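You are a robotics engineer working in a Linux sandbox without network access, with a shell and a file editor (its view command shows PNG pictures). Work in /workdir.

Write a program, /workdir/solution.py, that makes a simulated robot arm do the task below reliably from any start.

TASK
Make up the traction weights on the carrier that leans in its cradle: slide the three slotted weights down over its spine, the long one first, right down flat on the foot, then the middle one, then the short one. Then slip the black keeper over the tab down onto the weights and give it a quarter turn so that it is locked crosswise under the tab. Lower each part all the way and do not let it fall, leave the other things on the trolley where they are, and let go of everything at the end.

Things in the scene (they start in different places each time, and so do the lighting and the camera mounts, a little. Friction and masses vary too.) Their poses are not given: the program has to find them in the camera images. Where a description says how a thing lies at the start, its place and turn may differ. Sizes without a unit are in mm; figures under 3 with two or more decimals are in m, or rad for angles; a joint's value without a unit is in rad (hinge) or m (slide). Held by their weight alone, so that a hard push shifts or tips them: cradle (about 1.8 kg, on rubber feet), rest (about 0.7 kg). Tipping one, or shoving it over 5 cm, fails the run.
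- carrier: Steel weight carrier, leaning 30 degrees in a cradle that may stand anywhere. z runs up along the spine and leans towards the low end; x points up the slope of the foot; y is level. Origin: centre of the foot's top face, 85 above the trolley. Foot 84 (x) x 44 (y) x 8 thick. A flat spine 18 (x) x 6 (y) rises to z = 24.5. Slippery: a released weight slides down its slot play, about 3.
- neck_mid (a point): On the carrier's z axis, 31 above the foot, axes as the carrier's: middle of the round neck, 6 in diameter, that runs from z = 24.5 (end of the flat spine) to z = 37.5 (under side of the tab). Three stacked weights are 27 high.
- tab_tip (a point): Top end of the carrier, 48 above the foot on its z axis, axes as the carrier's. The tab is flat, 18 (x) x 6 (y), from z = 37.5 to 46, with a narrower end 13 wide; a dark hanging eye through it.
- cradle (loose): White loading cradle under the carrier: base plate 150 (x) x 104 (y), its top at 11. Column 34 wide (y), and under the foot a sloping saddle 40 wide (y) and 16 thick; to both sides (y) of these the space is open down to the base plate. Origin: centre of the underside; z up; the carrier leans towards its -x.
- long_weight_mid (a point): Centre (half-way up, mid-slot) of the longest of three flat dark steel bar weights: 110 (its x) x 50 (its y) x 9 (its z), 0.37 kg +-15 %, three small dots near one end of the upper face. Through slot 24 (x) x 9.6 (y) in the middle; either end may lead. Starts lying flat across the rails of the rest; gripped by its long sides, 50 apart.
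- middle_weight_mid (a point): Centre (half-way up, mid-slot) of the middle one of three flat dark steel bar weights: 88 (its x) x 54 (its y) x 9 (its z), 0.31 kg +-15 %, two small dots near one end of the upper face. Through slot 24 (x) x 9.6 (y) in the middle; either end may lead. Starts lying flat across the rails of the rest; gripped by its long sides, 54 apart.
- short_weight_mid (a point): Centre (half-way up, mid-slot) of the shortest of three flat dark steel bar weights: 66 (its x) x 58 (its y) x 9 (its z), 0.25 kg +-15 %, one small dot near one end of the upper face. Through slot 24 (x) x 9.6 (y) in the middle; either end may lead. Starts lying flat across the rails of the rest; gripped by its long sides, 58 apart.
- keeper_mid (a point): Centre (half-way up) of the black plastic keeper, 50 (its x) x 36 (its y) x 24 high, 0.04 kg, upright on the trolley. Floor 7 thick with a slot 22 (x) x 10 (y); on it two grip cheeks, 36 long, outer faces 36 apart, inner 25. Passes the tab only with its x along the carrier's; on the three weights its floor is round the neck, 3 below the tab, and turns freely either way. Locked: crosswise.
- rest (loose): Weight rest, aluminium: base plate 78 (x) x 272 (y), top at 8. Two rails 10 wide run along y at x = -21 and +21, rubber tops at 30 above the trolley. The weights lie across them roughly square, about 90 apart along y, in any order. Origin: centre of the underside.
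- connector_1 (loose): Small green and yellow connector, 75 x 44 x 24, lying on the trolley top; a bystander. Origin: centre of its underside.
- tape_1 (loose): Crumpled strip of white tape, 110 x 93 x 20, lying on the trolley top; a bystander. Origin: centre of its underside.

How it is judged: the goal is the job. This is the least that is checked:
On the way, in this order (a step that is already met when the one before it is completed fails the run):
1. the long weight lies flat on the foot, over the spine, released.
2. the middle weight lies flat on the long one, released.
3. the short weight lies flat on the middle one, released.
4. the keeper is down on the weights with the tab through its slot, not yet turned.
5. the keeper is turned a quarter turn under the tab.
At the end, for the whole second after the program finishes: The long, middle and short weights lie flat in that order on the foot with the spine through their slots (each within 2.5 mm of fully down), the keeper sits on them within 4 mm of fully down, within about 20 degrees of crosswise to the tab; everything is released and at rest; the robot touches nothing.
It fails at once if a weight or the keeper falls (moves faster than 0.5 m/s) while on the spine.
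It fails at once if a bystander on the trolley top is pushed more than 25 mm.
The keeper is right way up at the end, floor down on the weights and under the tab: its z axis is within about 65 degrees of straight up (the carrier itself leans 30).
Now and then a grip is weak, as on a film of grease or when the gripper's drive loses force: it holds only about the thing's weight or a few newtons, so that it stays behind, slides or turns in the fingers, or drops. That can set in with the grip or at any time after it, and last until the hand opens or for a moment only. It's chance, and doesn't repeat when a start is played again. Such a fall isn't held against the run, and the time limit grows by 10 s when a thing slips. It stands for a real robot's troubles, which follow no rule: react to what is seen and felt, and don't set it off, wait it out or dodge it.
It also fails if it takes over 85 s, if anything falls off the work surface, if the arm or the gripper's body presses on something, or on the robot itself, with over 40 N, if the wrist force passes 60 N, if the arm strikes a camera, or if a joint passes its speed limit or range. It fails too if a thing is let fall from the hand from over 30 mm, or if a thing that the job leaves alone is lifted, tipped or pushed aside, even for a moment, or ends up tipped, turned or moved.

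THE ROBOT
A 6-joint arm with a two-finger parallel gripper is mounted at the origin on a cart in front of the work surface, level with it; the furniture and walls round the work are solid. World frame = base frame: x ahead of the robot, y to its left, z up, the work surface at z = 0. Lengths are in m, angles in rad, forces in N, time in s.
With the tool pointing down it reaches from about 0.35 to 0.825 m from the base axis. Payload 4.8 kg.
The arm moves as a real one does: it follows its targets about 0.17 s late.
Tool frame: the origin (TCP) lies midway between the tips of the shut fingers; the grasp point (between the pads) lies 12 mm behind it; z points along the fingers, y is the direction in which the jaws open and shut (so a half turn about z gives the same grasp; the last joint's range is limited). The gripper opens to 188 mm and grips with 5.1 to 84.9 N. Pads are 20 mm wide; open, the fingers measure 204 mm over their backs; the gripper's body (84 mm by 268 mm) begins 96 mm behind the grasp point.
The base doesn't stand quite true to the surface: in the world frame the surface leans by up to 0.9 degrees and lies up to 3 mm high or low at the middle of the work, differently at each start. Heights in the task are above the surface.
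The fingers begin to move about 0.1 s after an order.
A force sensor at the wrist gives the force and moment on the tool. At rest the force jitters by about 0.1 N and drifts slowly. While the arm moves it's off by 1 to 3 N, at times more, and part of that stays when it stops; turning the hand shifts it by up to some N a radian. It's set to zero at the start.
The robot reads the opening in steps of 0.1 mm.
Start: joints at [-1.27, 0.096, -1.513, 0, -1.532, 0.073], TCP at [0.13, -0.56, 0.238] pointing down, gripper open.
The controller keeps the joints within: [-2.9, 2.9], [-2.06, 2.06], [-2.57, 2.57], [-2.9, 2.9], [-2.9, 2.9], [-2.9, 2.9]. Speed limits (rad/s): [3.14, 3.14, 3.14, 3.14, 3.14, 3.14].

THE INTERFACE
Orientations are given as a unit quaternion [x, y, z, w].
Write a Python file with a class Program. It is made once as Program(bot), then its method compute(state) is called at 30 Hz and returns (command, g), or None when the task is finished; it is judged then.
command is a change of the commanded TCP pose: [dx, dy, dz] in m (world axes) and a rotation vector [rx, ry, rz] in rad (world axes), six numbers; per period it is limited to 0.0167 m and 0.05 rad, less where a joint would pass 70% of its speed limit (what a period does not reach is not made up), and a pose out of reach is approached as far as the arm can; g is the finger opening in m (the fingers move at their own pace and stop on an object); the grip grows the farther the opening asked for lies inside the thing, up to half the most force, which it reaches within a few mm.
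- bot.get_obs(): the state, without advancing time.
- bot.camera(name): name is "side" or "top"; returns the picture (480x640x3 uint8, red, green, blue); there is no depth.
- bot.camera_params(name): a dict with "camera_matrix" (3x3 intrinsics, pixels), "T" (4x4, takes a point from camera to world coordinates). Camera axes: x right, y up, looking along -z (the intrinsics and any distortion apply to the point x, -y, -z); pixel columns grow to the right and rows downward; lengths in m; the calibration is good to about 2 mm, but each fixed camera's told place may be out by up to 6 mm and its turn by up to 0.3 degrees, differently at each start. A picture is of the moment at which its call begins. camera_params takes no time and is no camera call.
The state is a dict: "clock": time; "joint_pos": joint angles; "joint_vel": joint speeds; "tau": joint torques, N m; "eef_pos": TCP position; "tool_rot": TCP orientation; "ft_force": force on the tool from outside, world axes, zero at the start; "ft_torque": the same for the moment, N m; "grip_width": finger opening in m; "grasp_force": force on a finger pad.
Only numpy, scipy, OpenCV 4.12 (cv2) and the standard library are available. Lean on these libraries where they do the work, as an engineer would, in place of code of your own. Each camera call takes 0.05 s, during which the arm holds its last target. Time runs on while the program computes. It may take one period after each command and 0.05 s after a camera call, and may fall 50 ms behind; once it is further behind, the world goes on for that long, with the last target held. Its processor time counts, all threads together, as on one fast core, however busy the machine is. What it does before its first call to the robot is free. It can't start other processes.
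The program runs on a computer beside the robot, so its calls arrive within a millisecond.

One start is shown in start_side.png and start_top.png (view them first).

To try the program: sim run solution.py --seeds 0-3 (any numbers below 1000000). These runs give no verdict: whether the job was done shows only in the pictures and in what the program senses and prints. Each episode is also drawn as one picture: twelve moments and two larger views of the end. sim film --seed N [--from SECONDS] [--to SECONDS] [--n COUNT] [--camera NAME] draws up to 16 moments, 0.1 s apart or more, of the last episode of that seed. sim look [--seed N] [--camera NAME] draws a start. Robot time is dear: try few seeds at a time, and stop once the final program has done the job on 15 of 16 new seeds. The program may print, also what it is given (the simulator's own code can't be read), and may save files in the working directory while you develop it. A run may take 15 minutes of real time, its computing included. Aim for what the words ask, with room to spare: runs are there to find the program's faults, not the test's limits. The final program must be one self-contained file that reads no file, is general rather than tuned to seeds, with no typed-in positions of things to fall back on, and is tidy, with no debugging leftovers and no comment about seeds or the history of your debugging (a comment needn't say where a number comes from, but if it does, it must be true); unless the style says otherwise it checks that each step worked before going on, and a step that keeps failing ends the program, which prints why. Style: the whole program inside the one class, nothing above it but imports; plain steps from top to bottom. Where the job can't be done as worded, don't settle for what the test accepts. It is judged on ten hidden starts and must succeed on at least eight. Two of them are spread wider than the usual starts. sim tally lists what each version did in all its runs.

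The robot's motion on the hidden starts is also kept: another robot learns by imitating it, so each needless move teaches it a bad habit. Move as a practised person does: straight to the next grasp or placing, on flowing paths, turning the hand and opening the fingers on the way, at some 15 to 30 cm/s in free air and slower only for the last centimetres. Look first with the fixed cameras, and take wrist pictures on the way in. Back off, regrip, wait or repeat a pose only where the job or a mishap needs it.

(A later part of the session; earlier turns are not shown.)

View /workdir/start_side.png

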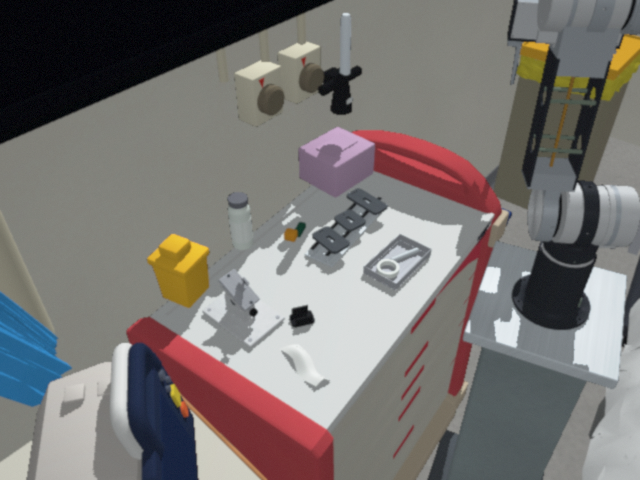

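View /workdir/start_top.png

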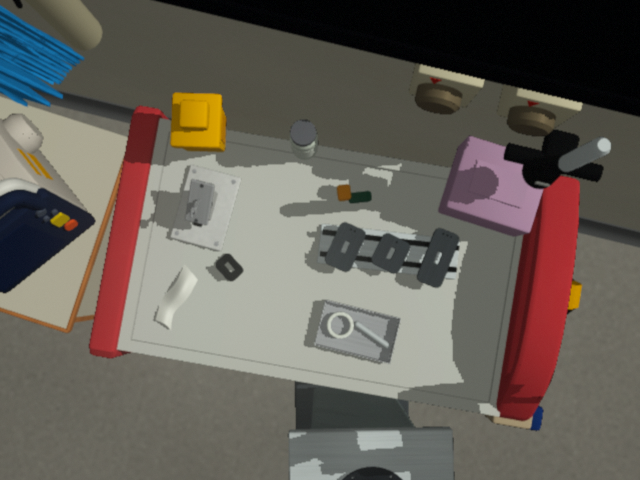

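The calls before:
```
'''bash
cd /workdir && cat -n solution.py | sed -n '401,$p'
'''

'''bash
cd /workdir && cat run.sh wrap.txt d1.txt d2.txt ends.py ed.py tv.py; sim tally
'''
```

```text
   401	        return self.force()[2] - self.free[2] > 5
   402	
   403	    def holding(self, name):
   404	        return abs(self.state["grip_width"] - self.SIZE[name][1]) < 0.003
   405	
   406	    def force(self, periods=2):
   407	        return np.mean(self.forces[-periods:], axis=0)
   408	
   409	    @staticmethod
   410	    def give_way(push, tolerated):
   411	        """The velocity with which to yield to the part of a force that is more than tolerated."""
   412	        return np.clip(0.002 * (push - np.clip(push, -tolerated, tolerated)), -0.006, 0.006)
   413	
   414	    # ------------------------------------------------------------------ motion
   415	
   416	    def move(self, pose, speed=0.21, seconds=None):
   417	        """Starts a smooth move to the pose. It adds to moves still under way, which rounds the corners."""
   418	        step = self.difference(pose, self.goal)
   419	        seconds = seconds or max(np.linalg.norm(step[:3]) / speed, np.linalg.norm(step[3:]) / 0.75, 0.4)
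   420	        self.moves.append({"step": step, "rate": self.PERIOD / seconds, "done": 0.0})
   421	        self.goal, self.calm = pose, 0
   422	
   423	    def nudge(self, shift):
   424	        self.base, self.goal = self.frame(shift) @ self.base, self.frame(shift) @ self.goal
   425	
   426	    def halt(self, pose):
   427	        """Drops all moves and stays at this pose."""
   428	        self.moves = []
   429	        self.base = self.goal = pose
   430	
   431	    def follow(self, share=1.0, stop=lambda: False):
   432	        """Runs until the newest move has used this share of its time. False if stopped before."""
   433	        while self.moves and (share == 1.0 or self.moves[-1]["done"] < share):
   434	            if stop():
   435	                return False
   436	            yield self.command()
   437	        return True
   438	
   439	    def settle(self):
   440	        """Lets the arm catch up with its target."""
   441	        for _ in range(10):
   442	            miss = self.difference(self.goal, self.tool(self.state))
   443	            if not self.moves and np.linalg.norm(miss[:3]) < 0.001 and np.linalg.norm(miss[3:]) < 0.02:
   444	                return
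   445	            yield self.command()
   446	
   447	    def command(self):
   448	        """Advances the moves by one period and returns the command for it."""
   449	        wanted = self.base
   450	        for move in self.moves:
   451	            move["done"] = min(1.0, move["done"] + move["rate"])
   452	            wanted = self.displaced(wanted, move["step"] * np.sin(move["done"] * np.pi / 2) ** 2)
   453	        while self.moves and self.moves[0]["done"] == 1.0:
   454	            self.base = self.displaced(self.base, self.moves.pop(0)["step"])
   455	        self.wanted = wanted
   456	
   457	        # While the hand runs slowly and steadily, any standing error of the arm is trimmed away.
   458	        clock, self.calm = self.state["clock"], self.calm + 1
   459	        self.track = self.track[-13:] + [(clock, wanted)]
   460	        recent = np.array([self.difference(pose, wanted) for _, pose in self.track])
   461	        if self.calm > 20 and np.abs(recent[:, :3]).max() < 0.015 and np.abs(recent[:, 3:]).max() < 0.03:
   462	            times = [time for time, _ in self.track]
   463	            due = self.displaced(wanted, np.array([np.interp(clock - self.LAG, times, axis) for axis in recent.T]))
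   464	            self.trim += 0.04 * self.difference(due, self.tool(self.state))
   465	
   466	        step = self.difference(self.displaced(wanted, self.trim), self.sent)
   467	        step /= max(1.0, np.linalg.norm(step[:3]) / 0.016, np.linalg.norm(step[3:]) / 0.049)
   468	        self.sent = self.displaced(self.sent, step)
   469	        return step, self.opening
   470	
   471	    # ------------------------------------------------------------------ finding things
   472	
   473	    def part_candidates(self, view, name, floor):
   474	        """The likeliest (score, pose) of a part lying flat at this height, from the top picture."""
   475	        cell, corner, shape = 0.003, np.array([0.22, -0.46]), (200, 340)
   476	        height = floor + self.SIZE[name][2] / 2
   477	        grid = np.dstack([*(np.indices(shape) * cell + corner[:, None, None]), np.full(shape, height)])
   478	        plan = np.log(self.sample(cv2.GaussianBlur(view["grey"], (0, 0), 0.8), self.project("top", grid)) + 10)
   479	        slope = np.dstack(np.gradient(plan))
   480	        slope /= np.linalg.norm(slope, axis=2, keepdims=True) + 0.04
   481	
   482	        outline = np.hstack(self.footprint(name))
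   483	        half = int(np.hypot(*self.SIZE[name][:2]) / 2 / cell) + 1
   484	        yaws, scores = np.radians(np.arange(-90, 90, 7.5)), []
   485	        for yaw in yaws:
   486	            turn = self.frame(turn=(0, 0, yaw))[:2, :2].T
   487	            cells = np.rint(outline[:, :2] @ turn / cell).astype(int) + half
   488	            template = np.zeros((2 * half + 1, 2 * half + 1, 2), np.float32)
   489	            np.add.at(template, tuple(cells.T), outline[:, 3:5] @ turn)
   490	            scores.append(cv2.matchTemplate(slope, template, cv2.TM_CCORR))
   491	        best, yaw_of = np.max(scores, axis=0), yaws[np.argmax(scores, axis=0)]
   492	
   493	        found = []
   494	        for _ in range(6):
   495	            j, i = cv2.minMaxLoc(best)[3]
   496	            cv2.circle(best, (j, i), 8, 0, -1)
   497	            poses = [self.frame(grid[i + half, j + half], (0, 0, yaw_of[i, j] + extra))
   498	                     for extra in np.radians([-6, -3, 0, 3, 6])]
   499	            found.append(max(((self.match(view, name, pose, 2), pose) for pose in poses),
   500	                             key=lambda item: item[0]))
   501	        return found
   502	
   503	    @staticmethod
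   504	    def lie_in_a_row(poses):
   505	        gaps = sorted(np.linalg.norm(a[:3, 3] - b[:3, 3]) for a, b in itertools.combinations(poses, 2))
   506	        return gaps[0] > 0.06 and gaps[1] < 0.125 and gaps[2] > 0.9 * (gaps[0] + gaps[1])
   507	
   508	    def find_carrier(self, views):
   509	        """Tries every small dark spot in the top picture as the dot at the high end of the foot."""
   510	        grey = views[0]["grey"]
   511	        contrast = cv2.erode(grey, cv2.circle(np.zeros((9, 9), np.uint8), (4, 4), 3, 1)) / (grey + 10)
   512	        spots = np.argwhere((contrast == cv2.dilate(contrast, np.ones((5, 5)))) & (contrast > 0.95))[:, ::-1]
   513	        dot = self.FOOT_DOT * np.array([np.cos(self.LEAN), 0, np.sin(self.LEAN)])
   514	        spots = spots[np.argsort(-contrast[spots[:, 1], spots[:, 0]])[:300]]
   515	        dots = self.unproject("top", spots, self.FOOT_HEIGHT + dot[2])
   516	
   517	        upward = self.edges["cradle"][self.edges["cradle"][:, 5] > 0.5]
   518	        found = []
   519	        for yaw in np.radians(np.arange(-180, 180, 3)):
   520	            turn = self.frame(turn=(0, 0, yaw))[:3, :3].T
   521	            points = dots[:, None] + (upward[:, :3] - dot) @ turn
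   522	            normals = upward[:, 6:9] @ turn @ self.pose["top"][:3, :2] * (1, -1)
   523	            scores = self.agreement(views[0], self.project("top", points), normals, upward[:, 10])
   524	            found.append((scores.max(), self.frame(dots[scores.argmax()] - dot @ turn, (0, 0, yaw))))
   525	        found.sort(key=lambda item: -item[0])
   526	        return max((pose for _, pose in found[:12]), key=lambda pose: (
   527	            self.match(views[0], "cradle", pose, 1) + self.match(views[1], "cradle", pose, 10)))
   528	
   529	    def find_where_it_lay(self, name):
   530	        """Looks from the side for a part that has hardly moved."""
   531	        view, old = self.picture("side"), self.pose[name]
   532	        poses = [old @ self.frame((x, y, 0), (0, 0, yaw)) for x in np.arange(-0.012, 0.013, 0.004)
   533	                 for y in (-0.004, 0, 0.004) for yaw in (-0.1, 0, 0.1)]
   534	        pose = max(poses, key=lambda pose: self.match(view, name, self.pose["surface"] @ pose, 0))
   535	        self.believe(name, pose, [2, 2, 0.2], [0.1, 0.1, 3])
   536	        return self.fit(name, [view], needed=0.42, alone=True)
   537	
   538	    def find_anywhere(self, name, spine_bonus):
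   539	        """Looks for a part on the spine or fallen on the trolley. Returns the merit of the best pose found.
   540	
   541	        Poses on the spine get a bonus, as a part shows fewer edges against the dark stack.
   542	        """
   543	        views, half = self.look(), self.SIZE[name][2] / 2
   544	        to_surface = np.linalg.inv(self.pose["surface"])
   545	
   546	        def score(pose, reach):
   547	            return sum(self.match(view, name, pose, reach) for view in views) + spine_bonus * self.on_spine(pose)
   548	
   549	        def best(poses, reach=1):
   550	            return max(poses, key=lambda pose: score(pose, reach))
   551	
   552	        # Each option is a pose and the doubt about it, in mm of height and degrees of tilt.
   553	        yaws = np.radians(np.arange(-90, 90, 15)) if name == "keeper" else [0]
   554	        options = [(best([self.spine() @ self.frame((x, 0, self.SEAT[name] + half), (0, 0, yaw))
   555	                          for x in ((-0.008, -0.003) if name == "keeper" else (-0.003,)) for yaw in yaws], 0), 0.3)]
   556	        for ledges, tilts, doubt in (((self.SHOULDER,), self.HANGS[name], 1.5), ((0.040, 0.046), self.HOOKS, 3)):
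   557	            poses = [self.spine() @ self.frame((0.003, 0, ledge), (0, -np.radians(tilt), 0))
   558	                     @ self.frame((-0.012, 0, half)) for ledge in ledges for tilt in tilts]
   559	            options += [(best(poses), doubt)] if poses else []
   560	        if name == "keeper":
   561	            for pixel in self.dark_spots(views):
   562	                for turn, height in self.KEEPER_RESTS:
   563	                    yaws = np.radians(np.arange(0, 360 if 0 < np.linalg.norm(turn) < 3 else 180, 15))
   564	                    places = [self.seen_at(pixel, floor + height) for floor in (0, self.RAIL_TOP)]
   565	                    options.append((best([self.frame(place, (0, 0, yaw)) @ self.frame(turn=turn)
   566	                                          for place in places for yaw in yaws], 4), 3))
   567	        else:
   568	            others = [self.world(other) for other in self.WEIGHTS[self.WEIGHTS.index(name) + 1:]] + [self.spine()]
   569	            found = [pose for _, pose in sorted(self.part_candidates(views[0], name, 0.015), key=lambda item: -item[0])
   570	                     if all(np.linalg.norm(pose[:2, 3] - other[:2, 3]) > 0.02 for other in others)]
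   571	            tilts = np.radians(np.arange(-36, 37, 12))
   572	            for pose in found[:2]:
   573	                pixel, turn = self.project("top", pose[:3, 3]), (0, 0, self.yaw(pose))
   574	                options.append((best([self.frame(self.seen_at(pixel, floor + half), turn)
   575	                                      for floor in (0, 0.011, self.RAIL_TOP, self.RAIL_TOP + 0.009)]), 0.3))
   576	                options.append((best([self.frame(self.seen_at(pixel, z), turn) @ self.frame(turn=(a, b, 0))
   577	                                      for z in np.arange(0.008, 0.05, 0.008) for a in tilts for b in tilts]), 6))
   578	
   579	        fitted = []
   580	        for pose, doubt in sorted(options, key=lambda option: -score(option[0], 4))[:6]:
   581	            play = 1 if self.on_spine(pose) and doubt < 3 else 3
   582	            self.believe(name, to_surface @ pose, [play, play, doubt], [doubt, doubt, 5])
   583	            if self.fit(name, views, needed=0.2, alone=True):
   584	                fitted.append((score(self.world(name), 0) - (0.04 if doubt > 1 else 0), self.pose[name]))
   585	        print("   options", [(round(float(o[0]), 2), np.round((self.pose["surface"] @ o[1])[:3, 3] * 1e3).tolist(), np.round(o[1][2, :3], 2).tolist()) for o in fitted])
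   586	        merit, pose = max(fitted, key=lambda item: item[0], default=(0, self.pose[name]))
   587	        self.believe(name, pose, [1] * 3, [1] * 3)
   588	        return merit
   589	
   590	    def dark_spots(self, views):
   591	        """Pixels in the top picture of the compact things near the surface that look darkest to both cameras."""
   592	        maps = []
   593	        for view in views:
   594	            smooth = np.log(cv2.GaussianBlur(view["grey"], (0, 0), 2.5) + 10)
   595	            dark = cv2.morphologyEx(smooth, cv2.MORPH_BLACKHAT, np.ones((33, 33)))
   596	            maps.append(cv2.GaussianBlur(dark, (0, 0), 4))
   597	        pixels = np.argwhere((maps[0] == cv2.dilate(maps[0], np.ones((15, 15)))) & (maps[0] > 0.15))[:, ::-1]
   598	        places = self.unproject("top", pixels, 0.015)
   599	        from_side = self.sample(maps[1], self.project("side", places)[None])[0]
   600	        merit = maps[0][pixels[:, 1], pixels[:, 0]] * from_side * (np.abs(np.hypot(*places.T[:2]) - 0.53) < 0.28)
   601	        return pixels[np.argsort(-merit)[:4]]
   602	
   603	    def seen_at(self, pixel, height):
   604	        """The point this high above the surface that the top camera sees at a pixel."""
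   605	        point = self.unproject("top", np.array([pixel]), height)[0]
   606	        above = (np.linalg.inv(self.pose["surface"]) @ self.frame(point))[2, 3]
   607	        return self.unproject("top", np.array([pixel]), 2 * height - above)[0]
   608	
   609	    def sight_hand(self):
   610	        """Corrects the cameras' places, and with them all poses, by a picture of the hand from each."""
   611	        for camera in ("side", "top"):
   612	            view = self.picture(camera)
   613	            self.believe("hand", np.eye(4), [0.4] * 3, [0.05] * 3)
   614	            self.fit("hand", [view], needed=0.25)
   615	            yield self.command()
   616	
   617	    # ------------------------------------------------------------------ fitting edges
   618	
   619	    def look(self):
   620	        return [self.picture("top"), self.picture("side")]
   621	
   622	    def picture(self, camera):
   623	        state = self.bot.get_obs()
   624	        grey = cv2.cvtColor(self.bot.camera(camera), cv2.COLOR_RGB2GRAY).astype(np.float32)
   625	        level = 8 * (cv2.blur(grey, (5, 5)) + 10)
   626	        slope = cv2.merge([cv2.Sobel(grey, -1, 1, 0) / level, cv2.Sobel(grey, -1, 0, 1) / level])
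   627	        return {"camera": camera, "grey": grey, "slope": slope, "tool": self.tool(state), "gap": state["grip_width"]}
   628	
   629	    def block(self, name):
   630	        first = 6 * self.FRAMES.index(name)
   631	        return slice(first, first + 6)
   632	
   633	    def believe(self, name, pose, mm, degrees):
   634	        """Starts a frame afresh at this pose, with these standard deviations along and about its axes."""
   635	        block = self.block(name)
   636	        self.pose[name] = pose
< truncated lines 237-260 >
...660	                if iteration == 0:
   661	                    spread = np.sqrt(((row @ self.cov) * row).sum(1).max())
   662	                    shift = self.best_shift(view, pixels, normals, reverse, int(min(3 * spread + 1, 10)))[1]
   663	                offset, weight = self.trace(view, pixels + shift, normals, reverse)
   664	                rows.append(row)
   665	                misses.append(offset + normals @ shift)
   666	                weights.append(weight / (1 + (offset / (1.5 if iteration < 2 else 0.6)) ** 2))
   667	            row, miss, weight = np.vstack(rows), np.concatenate(misses), 1.5 * np.concatenate(weights)
   668	            information = prior + (row.T * weight) @ row
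   669	            change += np.linalg.solve(information, row.T @ (weight * miss) - prior @ change)
   670	            for key in start:
   671	                self.pose[key] = start[key] @ self.frame(*change[self.block(key)].reshape(2, 3))
   672	        self.quality = [round(float(weight.mean()), 2) for weight in weights], round(float(change @ prior @ change), 1)
   673	        if min(weight.mean() for weight in weights) < needed or change @ prior @ change > 40:
   674	            self.pose = start
   675	            return False
   676	        self.cov = np.linalg.inv(information)
   677	        return True
   678	
   679	    def sensitivity(self, name, view, points, pixels, normals, alone):
   680	        """How far each edge point moves along its normal in the picture with each number in the filter."""
   681	        camera = view["camera"]
   682	        nudged = self.project(camera, points[:, None] + 1e-4 * np.eye(3)) - pixels[:, None]
   683	        gradient = (nudged * normals[:, None]).sum(2) / 1e-4
   684	        movers = [(name, self.world(name, view), 1), (camera, self.pose[camera], -1)]
   685	        if name != "hand":
   686	            movers.append(("surface", self.pose["surface"], 1))
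   687	        rows = np.zeros((len(points), len(self.cov)))
   688	        for mover, pose, sign in movers[:1 if alone else 3]:
   689	            moment = np.cross(points - pose[:3, 3], gradient)
   690	            rows[:, self.block(mover)] = sign * np.c_[gradient @ pose[:3, :3], moment @ pose[:3, :3]]
   691	        return rows
   692	
   693	    def visible(self, view, model, pose):
   694	        """The edge points that the camera sees: places, pixels, normals in the picture and reverse shares."""
   695	        camera, edges = view["camera"], self.edges[model]
   696	        sight = (self.pose[camera][:3, 3] - pose[:3, 3]) @ pose[:3, :3] - edges[:, :3]
   697	        sight /= np.linalg.norm(sight, axis=1, keepdims=True)
   698	        facing, beyond = (edges[:, 3:6] * sight).sum(1), (edges[:, 6:9] * sight).sum(1)
   699	        seen = (facing > np.where(edges[:, 9] > 0, 0, 0.2)) & ((beyond < 0) | (beyond >= edges[:, 9]))
   700	        edges, sight = edges[seen], sight[seen]
   701	        points = edges[:, :3] @ pose[:3, :3].T + pose[:3, 3]
   702	        pixels = self.project(camera, points)
   703	
   704	        seen = np.all((pixels > 4) & (pixels < (636, 476)), axis=1)
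   705	        if model == "keeper":
   706	            seen &= ~self.pierces(self.KEEPER_BOXES, edges[:, :3], sight, -np.inf)
   707	        tool, jaw = view["tool"], view["gap"] / 2
   708	        hand = [[(-0.0245, -0.133, -0.221), (0.0245, 0.133, -0.126)],
   709	                [(-0.014, jaw - 0.002, -0.125), (0.014, jaw + 0.012, 0.003)],
   710	                [(-0.014, -jaw - 0.012, -0.125), (0.014, -jaw + 0.002, 0.003)]]
   711	        seen &= ~self.pierces(hand, (points - tool[:3, 3]) @ tool[:3, :3], sight @ pose[:3, :3].T @ tool[:3, :3], 0.007)
   712	
   713	        along = self.project(camera, points + 1e-3 * np.cross(edges[:, 3:6], edges[:, 6:9]) @ pose[:3, :3].T) - pixels
   714	        normals = along[:, ::-1] * (-1, 1) / (np.linalg.norm(along, axis=1, keepdims=True) + 1e-12)
   715	        return points[seen], pixels[seen], normals[seen], edges[seen, 10]
   716	
   717	    @staticmethod
   718	    def pierces(boxes, starts, rays, beyond):
   719	        """Which lines pass through one of the boxes (pairs of corners) farther along than beyond."""
   720	        low, high = (np.array(boxes).transpose(1, 2, 0)[..., None] - starts.T[:, None]) / (rays.T[:, None] + 1e-9)
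   721	        enter, leave = np.minimum(low, high).max(0), np.maximum(low, high).min(0)
   722	        return np.any((enter < leave) & (leave > beyond), axis=0)
   723	
   724	    def match(self, view, model, pose, reach):
   725	        """How well a model at this pose agrees with the picture, if it may shift by some pixels."""
   726	        _, pixels, normals, reverse = self.visible(view, model, pose)
   727	        return self.best_shift(view, pixels, normals, reverse, reach)[0] if len(pixels) >= 12 else 0.0
   728	
   729	    def best_shift(self, view, pixels, normals, reverse, reach):
   730	        shifts = np.indices((2 * reach + 1,) * 2).reshape(2, -1).T - reach
   731	        scores = self.agreement(view, pixels + shifts[:, None], normals, reverse)
   732	        return scores.max(), shifts[scores.argmax()]
   733	
   734	    def agreement(self, view, pixels, normals, reverse):
   735	        """Mean edge strength, up to 1, for each row of pixels."""
   736	        slope = self.sample(view["slope"], pixels)
   737	        slope = slope[..., 0] * normals[:, 0] + slope[..., 1] * normals[:, 1]
   738	        slope /= np.abs(slope) + 0.04
   739	        return np.maximum(slope, -reverse * slope).mean(1)
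   740	
   741	    def trace(self, view, pixels, normals, reverse):
   742	        """Distance along each normal to the nearest strong edge, and how far to trust it."""
   743	        steps = np.arange(-3, 3.1, 0.5)
   744	        grey = self.sample(view["grey"], pixels[:, None] + steps[:, None] * normals[:, None])
   745	        rise = grey[:, 2:] - grey[:, :-2]
   746	        rise = np.maximum(rise, -reverse[:, None] * rise)
   747	        before, peak, after = rise[:, :-2], rise[:, 1:-1], rise[:, 2:]
   748	        merit = peak * (peak >= before) * (peak > after) * np.exp(-steps[2:-2] ** 2 / 4)
   749	        pick = np.arange(len(pixels)), merit.argmax(1)
   750	        before, peak, after = before[pick], peak[pick], after[pick]
   751	        offset = steps[2:-2][pick[1]] + 0.25 * (after - before) / np.maximum(2 * peak - before - after, 1e-3)
   752	        weight = np.clip((peak - 2) / (0.08 * grey.mean(1) + 1), 0, 1) * (merit[pick] > 0)
   753	        return np.clip(offset, -3, 3), weight
   754	
   755	    # ------------------------------------------------------------------ edge models
   756	
   757	    @staticmethod
   758	    def edge(points, face, out, band=0.0, reverse=0.0):
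   759	        """Rows of an edge model: point, normal of its face, direction from dark to light, band, reverse.
   760	
   761	        band: the edge is left out while the face beyond it shows less squarely than this
   762	        (0 for a mark on a face, 1 for an edge that only counts in the silhouette).
   763	        reverse: how much the edge counts if it is found with dark and light exchanged.
   764	        """
   765	        rows = np.zeros((len(points), 11))
   766	        rows[:, :3], rows[:, 3:6], rows[:, 6:9], rows[:, 9], rows[:, 10] = points, face, out, band, reverse
   767	        return rows
   768	
   769	    def line(self, start, end, face, out, step=0.004, **kind):
   770	        count = max(2, round(np.linalg.norm(np.subtract(end, start)) / step))
   771	        return self.edge(np.linspace(start, end, 2 * count + 1)[1::2], face, out, **kind)
   772	
   773	    def ring(self, centre, radius, face, count=8):
   774	        angle, across = np.linspace(0, 2 * np.pi, count, endpoint=False)[:, None], np.array([0, 1, 0])
   775	        out = np.cos(angle) * across + np.sin(angle) * np.cross(face, across)
   776	        return self.edge(centre + radius * out, face, out)
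   777	
   778	    @staticmethod
   779	    def outline(length, width, radius):
   780	        """Points and outward normals round a rectangle with rounded corners."""
   781	        a, b = length / 2 - radius, width / 2 - radius
   782	        rows = [(x, b + radius, 0, 0, 1, 0) for x in np.arange(0.002, a, 0.004)]
   783	        rows += [(a + radius, y, 0, 1, 0, 0) for y in np.arange(0.002, b, 0.004)]
   784	        for angle in np.radians([15, 35, 55, 75]) if radius > 0.005 else ():
   785	            rows.append((a + radius * np.cos(angle), b + radius * np.sin(angle), 0, np.cos(angle), np.sin(angle), 0))
   786	        rows = np.vstack([np.array(rows) * (i, j, 1, i, j, 1) for i in (1, -1) for j in (1, -1)])
   787	        return rows[:, :3], rows[:, 3:]
   788	
   789	    def footprint(self, name):
   790	        """Points and normals, from dark to light, round a part and round its slot."""
   791	        keeper = name == "keeper"
   792	        points, out = self.outline(*self.SIZE[name][:2], 0.010 if keeper else 0.012)
   793	        slot, inward = self.outline(*((0.022, 0.010) if keeper else (0.024, 0.0096)), 0.001)
   794	        return np.vstack([points, slot]), np.vstack([out, -inward])
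   795	
   796	    def prism(self, points, out, low, high, reverse):
   797	        """The upper and lower rims of an upright prism, as they can appear in its silhouette."""
   798	        z = np.array([0, 0, 1.0])
   799	        return [self.edge(points + height * z, *normals, band=1, reverse=reverse)
   800	                for height, face in ((low, -z), (high, z)) for normals in ((face, out), (out, face))]
   801	
   802	    def part_edges(self, name):
   803	        if name != "keeper":
   804	            return np.vstack(self.prism(*self.footprint(name), -0.0045, 0.0045, 0.6))
   805	        x, y, _ = np.eye(3)
   806	        rows = self.prism(*self.footprint(name), -0.012, -0.005, 0)
   807	        points, out = self.outline(0.036, 0.0055, 0.0001)
   808	        for s in (1, -1):
   809	            rows += self.prism(points + s * 0.01525 * y, out, -0.005, 0.012, 0)[2:]
   810	            for t, (side, face) in itertools.product((1, -1), ((0.018, s * y), (0.0125, -s * y))):
   811	                ends = (t * 0.018, s * side, -0.004), (t * 0.018, s * side, 0.012)
   812	                rows += [self.line(*ends, face, t * x, band=1), self.line(*ends, t * x, face, band=1)]
   813	        return np.vstack(rows)
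   814	
   815	    def carrier_edges(self):
   816	        """The foot with its two dots, in an upright frame at the carrier's origin."""
   817	        x, y, z = np.eye(3)
   818	        points, out = self.outline(0.084, 0.044, 0.003)
   819	        rows = np.vstack([self.edge(points, z, out, band=0.35, reverse=1),
   820	                          self.edge(points - 0.008 * z, out, -z, band=1, reverse=1),
   821	                          self.ring(self.FOOT_DOT * x, 0.003, z, 12), self.ring(-self.FOOT_DOT * x, 0.003, z, 12)])
   822	        rows[:, :9] = (rows[:, :9].reshape(-1, 3) @ self.frame(turn=(0, -self.LEAN, 0))[:3, :3].T).reshape(-1, 9)
   823	        return rows
   824	
   825	    def cradle_edges(self):
   826	        """The base plate and the black knob at the low end, in the same frame."""
   827	        x, y, z = np.eye(3)
   828	        points, out = self.outline(0.150, 0.104, 0.003)
   829	        return np.vstack([self.edge(points - 0.074 * z, z, out, reverse=1)[::3],
   830	                          self.ring(np.array([-0.039, 0, -0.044]), 0.009, -x, 24),
   831	                          self.line((-0.040, -0.008, -0.044), (-0.040, 0.008, -0.044), z, -x, 0.001)])
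   832	
   833	    def hand_edges(self):
   834	        """The hand's grey body against its black end caps and black bottom plate, in the tool frame."""
   835	        x, y, z = np.eye(3)
   836	        side, grey, cap, low, skirt, high = 0.025, 0.1284, 0.1335, -0.1252, -0.1317, -0.2215
   837	        rows = []
   838	        for s in (1, -1):
   839	            rows += [self.line((-0.021, s * grey, high), (0.021, s * grey, high), -z, -s * y),
   840	                     self.line((-0.021, s * cap, low), (0.021, s * cap, low), s * y, z, band=1)]
   841	            for t in (1, -1):
   842	                a = t * side
   843	                rows += [self.line((a, s * grey, -0.138), (a, s * grey, -0.216), t * x, -s * y, 0.008),
   844	                         self.line((a, s * 0.120, skirt), (a, s * 0.035, skirt), t * x, -z, 0.008),
   845	                         self.line((a, s * cap, -0.130), (a, s * cap, -0.216), s * y, t * x, 0.008, band=1),
   846	                         self.line((a, s * 0.124, high), (a, s * 0.085, high), -z, t * x, band=1, reverse=1)]
   847	        return np.vstack(rows)
   848	
   849	    # ------------------------------------------------------------------ geometry
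   850	
   851	    @staticmethod
   852	    def frame(position=(0, 0, 0), turn=(0, 0, 0)):
   853	        """A 4x4 pose from a position and a rotation vector."""
   854	        pose = np.eye(4)
   855	        pose[:3, :3], pose[:3, 3] = cv2.Rodrigues(np.array(turn, float))[0], position
   856	        return pose
   857	
   858	    def pointing_down(self, position, yaw):
   859	        return self.frame(position, (0, 0, yaw)) @ self.frame(turn=(np.pi, 0, 0))
   860	
   861	    @staticmethod
   862	    def yaw(pose):
   863	        """The turn about z of a thing whose two ends are alike, within a quarter turn of zero."""
   864	        return (np.arctan2(pose[1, 0], pose[0, 0]) + np.pi / 2) % np.pi - np.pi / 2
   865	
   866	    def tool(self, state):
   867	        return self.frame(state["eef_pos"], Rotation.from_quat(state["tool_rot"]).as_rotvec())
   868	
   869	    @staticmethod
   870	    def difference(pose, origin):
   871	        """The shift and the rotation vector, in world axes, that take origin to pose."""
   872	        turn = Rotation.from_matrix(pose[:3, :3] @ origin[:3, :3].T).as_rotvec()
   873	        return np.r_[pose[:3, 3] - origin[:3, 3], turn]
   874	
   875	    def displaced(self, pose, step):
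   876	        moved = self.frame(turn=step[3:]) @ pose
   877	        moved[:3, 3] = pose[:3, 3] + step[:3]
   878	        return moved
   879	
   880	    def project(self, camera, points):
   881	        pose, lens = self.pose[camera], self.lens[camera]
   882	        local = (points - pose[:3, 3]) @ pose[:3, :3]
   883	        return local[..., :2] / local[..., 2:] * (-lens[0, 0], lens[1, 1]) + lens[:2, 2]
   884	
   885	    def unproject(self, camera, pixels, height):
   886	        pose, lens = self.pose[camera], self.lens[camera]
   887	        rays = np.c_[(pixels - lens[:2, 2]) / (lens[0, 0], -lens[1, 1]), -np.ones(len(pixels))] @ pose[:3, :3].T
   888	        return pose[:3, 3] + rays * (height - pose[2, 3]) / rays[:, 2:]
   889	
   890	    @staticmethod
   891	    def sample(image, pixels):
   892	        return cv2.remap(image, pixels.astype(np.float32), None, cv2.INTER_LINEAR)
```

```text
#!/bin/bash
(cat solution.py wrap.txt; echo "VERB=${2:-0}"; [ -n "$3" ] && cat $3) > dev.py
sim run dev.py --seeds $1 > run.log; cat run.log >> all.log; grep -v -e 'data/r_' -e 'printed:' run.log
python3 - <<'F'
import re,os
t=open('run.log').read()
for b in re.split(r'(?m)^(?=seed \d+: )',t):
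    m=re.match(r'seed (\d+):.*?(data/r_\d+.pkl)',b,re.S)
    if m: os.rename(m[2],'data/r%s.pkl'%m[1])
F


import pickle, time
Base = Program
class Program(Base):
    def __init__(s, bot):
        s.L=[]; s.V=[]; s.phase=''; s.F=[]
        super().__init__(bot)
    def say(s,*a): print('%.2f'%s.state['clock'],*a)
    def fit(s,name,views,*a,**k):
        r=super().fit(name,views,*a,**k)
        x=''
        if name=='held': x=np.round(s.difference(s.held,s.frame(turn=(np.pi,0,0)))*[1e3,1e3,1e3,57,57,57],1)
        if name=='hand': x=np.round(s.spine()[:3,3]*1e3,1)
        s.F.append((s.state['clock'],name,r,getattr(s,'quality',None)))
        if not r or VERB: s.say('  fit',name,views[0]['camera'],r,getattr(s,'quality',None),x)
        return r
    def picture(s,c):
        v=super().picture(c); s.V.append((s.state['clock'],s.phase,c,v['grey'].astype('u1'),v['tool'],v['gap'],dict(s.pose),s.cov.copy())); return v
    def compute(s,st):
        t=time.process_time()
        try: r=super().compute(st)
        except Exception:
            import traceback; print(traceback.format_exc()); r=None
        s.L.append((st,s.phase,s.track[-1][1] if s.track else None,s.trim.copy(),s.opening,time.process_time()-t,s.spine() if 'carrier' in s.pose else None,s.held))
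        if r is None:
            s.phase='end'; s.look()
            n='data/r_%d.pkl'%time.time_ns(); pickle.dump((s.L,s.V,s.lens,s.F),open(n,'wb')); print(n)
        return r
def _w(n):
    f=getattr(Base,n)
    def g(s,*a,**k):
        old=s.phase; s.phase=n+' '+' '.join(x for x in a if isinstance(x,str)); ph=s.phase
        r=yield from f(s,*a,**k)
        if n=='press_down':
            P=np.linalg.inv(s.spine())@s.tool(s.state)@s.held
            s.say(ph,'->',r if not isinstance(r,float) else '%.1f'%((r-s.SEAT[a[0]])*1e3),'xy',np.round(P[:2,3]*1e3,1),'F',np.round(s.force()@s.spine()[:3,:3],1))
        elif r is not None or VERB: s.say(ph,'->',r,'w %.1f f %.1f'%(s.state['grip_width']*1e3,s.state['grasp_force']))
        s.phase=old
        return r
    setattr(Program,n,g)
for _n in ('pick','carry','thread','press_down','lock','release','recover','tip_keeper'):
    if hasattr(Base,_n): _w(_n)
_c=Program.compute
def compute(s,st):
    f=st['grasp_force'];p=getattr(s,'pf',0);s.pf=f
    if p>38 and f<=38 and s.opening<st['grip_width']: s.state=st;s.say('   WEAK',s.phase,'f %.1f'%f,np.round(st['eef_pos']*1e3))
    return _c(s,st)
Program.compute=compute
import random
_c2=Program.compute
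def compute2(s,st):
    r=_c2(s,st)
    if r is None: return r
    if not hasattr(s,'D'):
        rng=random.Random(int(abs(s.pose['top'][0,3])*1e7)+SALT); s.D={n:rng.uniform(*WHEN) for n in PARTS}; s.t0=None; s.until=0
    ph=s.phase.split(' ')
    if ph[0]=='pick': s.t0=st['clock']
    elif ph[0] in('carry','thread','press_down') and ph[1] in s.D and st['clock']-s.t0>s.D[ph[1]]:
        s.say('   DROP',s.phase,np.round(st['eef_pos']*1e3)); del s.D[ph[1]]; s.until=st['clock']+.2; s.gw=s.SIZE[ph[1]][1]+.002
    if st['clock']<s.until: return r[0],s.gw
    return r
Program.compute=compute2
SALT=1;WHEN=(.9,2.3);PARTS=('keeper',)
import random
_c2=Program.compute
def compute2(s,st):
    r=_c2(s,st)
    if r is None: return r
    if not hasattr(s,'D'):
        rng=random.Random(int(abs(s.pose['top'][0,3])*1e7)+SALT); s.D={n:rng.uniform(*WHEN) for n in PARTS}; s.t0=None; s.until=0
    ph=s.phase.split(' ')
    if ph[0]=='pick': s.t0=st['clock']
    elif ph[0] in('carry','thread','press_down') and ph[1] in s.D and ph[0]=='press_down' and s.height(ph[1],s.tool(st))<s.D[ph[1]]:
        s.say('   DROP',s.phase,np.round(st['eef_pos']*1e3)); del s.D[ph[1]]; s.until=st['clock']+.2; s.gw=s.SIZE[ph[1]][1]+.002
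    if st['clock']<s.until: return r[0],s.gw
    return r
Program.compute=compute2
SALT=2;WHEN=(.030,.058);PARTS=('middle','short','keeper')
from tv import *
o=[]
for i in sys.argv[1:]:
    L,V,lens,F=pickle.load(open('data/r%s.pkl'%i,'rb'));S=L[-1][6]
    for t,ph,c,g,tool,gap,pose,_ in V[-2:]:
        u,v=proj(dict(T=pose[c],camera_matrix=lens[c]),S[:3,3]+S[:3,2]*.02).astype(int)
        I=cv2.resize(np.clip(255*(g[v-36:v+36,u-36:u+36]/200.)**.7,0,255).astype('u1'),(320,320),interpolation=cv2.INTER_CUBIC);cv2.putText(I,i,(5,20),0,.7,255,2);o.append(I)
while len(o)%6:o.append(o[0]*0)
cv2.imwrite('z1.png',cv2.vconcat([cv2.hconcat(o[i:i+6]) for i in range(0,len(o),6)]))
s=open('solution.py').read()
def rep(a,b):
    global s
    assert s.count(a)==1,(s.count(a),a)
    s=s.replace(a,b)
def between(a,b,new):
    global s
    i=s.index(a);j=s.index(b,i);s=s[:i]+new+s[j:]
def save(): open('solution.py','w').write(s)
import os; os.environ['OPENBLAS_NUM_THREADS']='1'
from common import *; import time,sys,glob
from solution import Program
class Bot:
    def __init__(s,d): s.d=d
    def camera(s,c): return s.d[c][0]
    def camera_params(s,c): return s.d[c+'_p']
    def get_obs(s): return s.d['obs']
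class P2(Program):
    def fit(s,name,*a,**k):
        r=super().fit(name,*a,**k); s.out.append('%s%s %s %s'%(name[0],'' if r else ' FAIL',*s.quality)); return r
def draw(P,v,items,sc=3):
    I=cv2.cvtColor(cv2.resize(np.clip(v['grey']*1.2,0,255).astype('u1'),None,fx=sc,fy=sc,interpolation=cv2.INTER_CUBIC),cv2.COLOR_GRAY2BGR)
    for e,W in items:
        for u in P.visible(v,e,W)[1]: cv2.circle(I,tuple(np.rint((u*sc+(sc-1)/2)*16).astype(int)),12,(0,0,255),-1,cv2.LINE_AA,4)
    return I
if __name__=='__main__':
  for i in range(int(sys.argv[1]),int(sys.argv[2])):
    P=P2(Bot(load(i)));P.out=[];t=time.time()
    try:P.survey()
    except RuntimeError as e: print(i,e,P.out);continue
    C=P.world('carrier');print(i,'%.2f'%(time.time()-t),np.round(C[:2,3],3),round(np.degrees(np.arctan2(C[1,0],C[0,0])),1),' | '.join(P.out))
version 1, grab.py: 2 runs, on seeds 0-1; peak wrist force 2 N, highest fall 0 mm, largest shift of a thing to be left alone 0 mm
version 2, grab.py: 84 runs, on seeds 0-83; peak wrist force 2 N, highest fall 0 mm, largest shift of a thing to be left alone 0 mm
version 3, ex1.py: 1 runs, on seeds 0; peak wrist force 13 N, highest fall 0 mm, largest shift of a thing to be left alone 0 mm
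version 4, ex2.py: 1 runs, on seeds 0; peak wrist force 3 N, highest fall 0 mm, largest shift of a thing to be left alone 0 mm
version 5, dev.py: 1 runs, on seeds 0; peak wrist force 13 N, highest fall 0 mm, largest shift of a thing to be left alone 0 mm
version 6, dev.py: 4 runs, on seeds 0-3; peak wrist force 19 N, highest fall 0 mm, largest shift of a thing to be left alone 0 mm
version 7, dev.py: 6 runs, on seeds 4-9; peak wrist force 23 N, highest fall 110 mm, largest shift of a thing to be left alone 36 mm
version 8, dev.py: 6 runs, on seeds 10-15; peak wrist force 60 N, highest fall 111 mm, largest shift of a thing to be left alone 2 mm
version 9, dev.py: 4 runs, on seeds 16-19; peak wrist force 29 N, highest fall 35 mm, largest shift of a thing to be left alone 0 mm
version 10, dev.py: 8 runs, on seeds 100-107; peak wrist force 17 N, highest fall 1 mm, largest shift of a thing to be left alone 0 mm
The program as it stands hasn't run.
```

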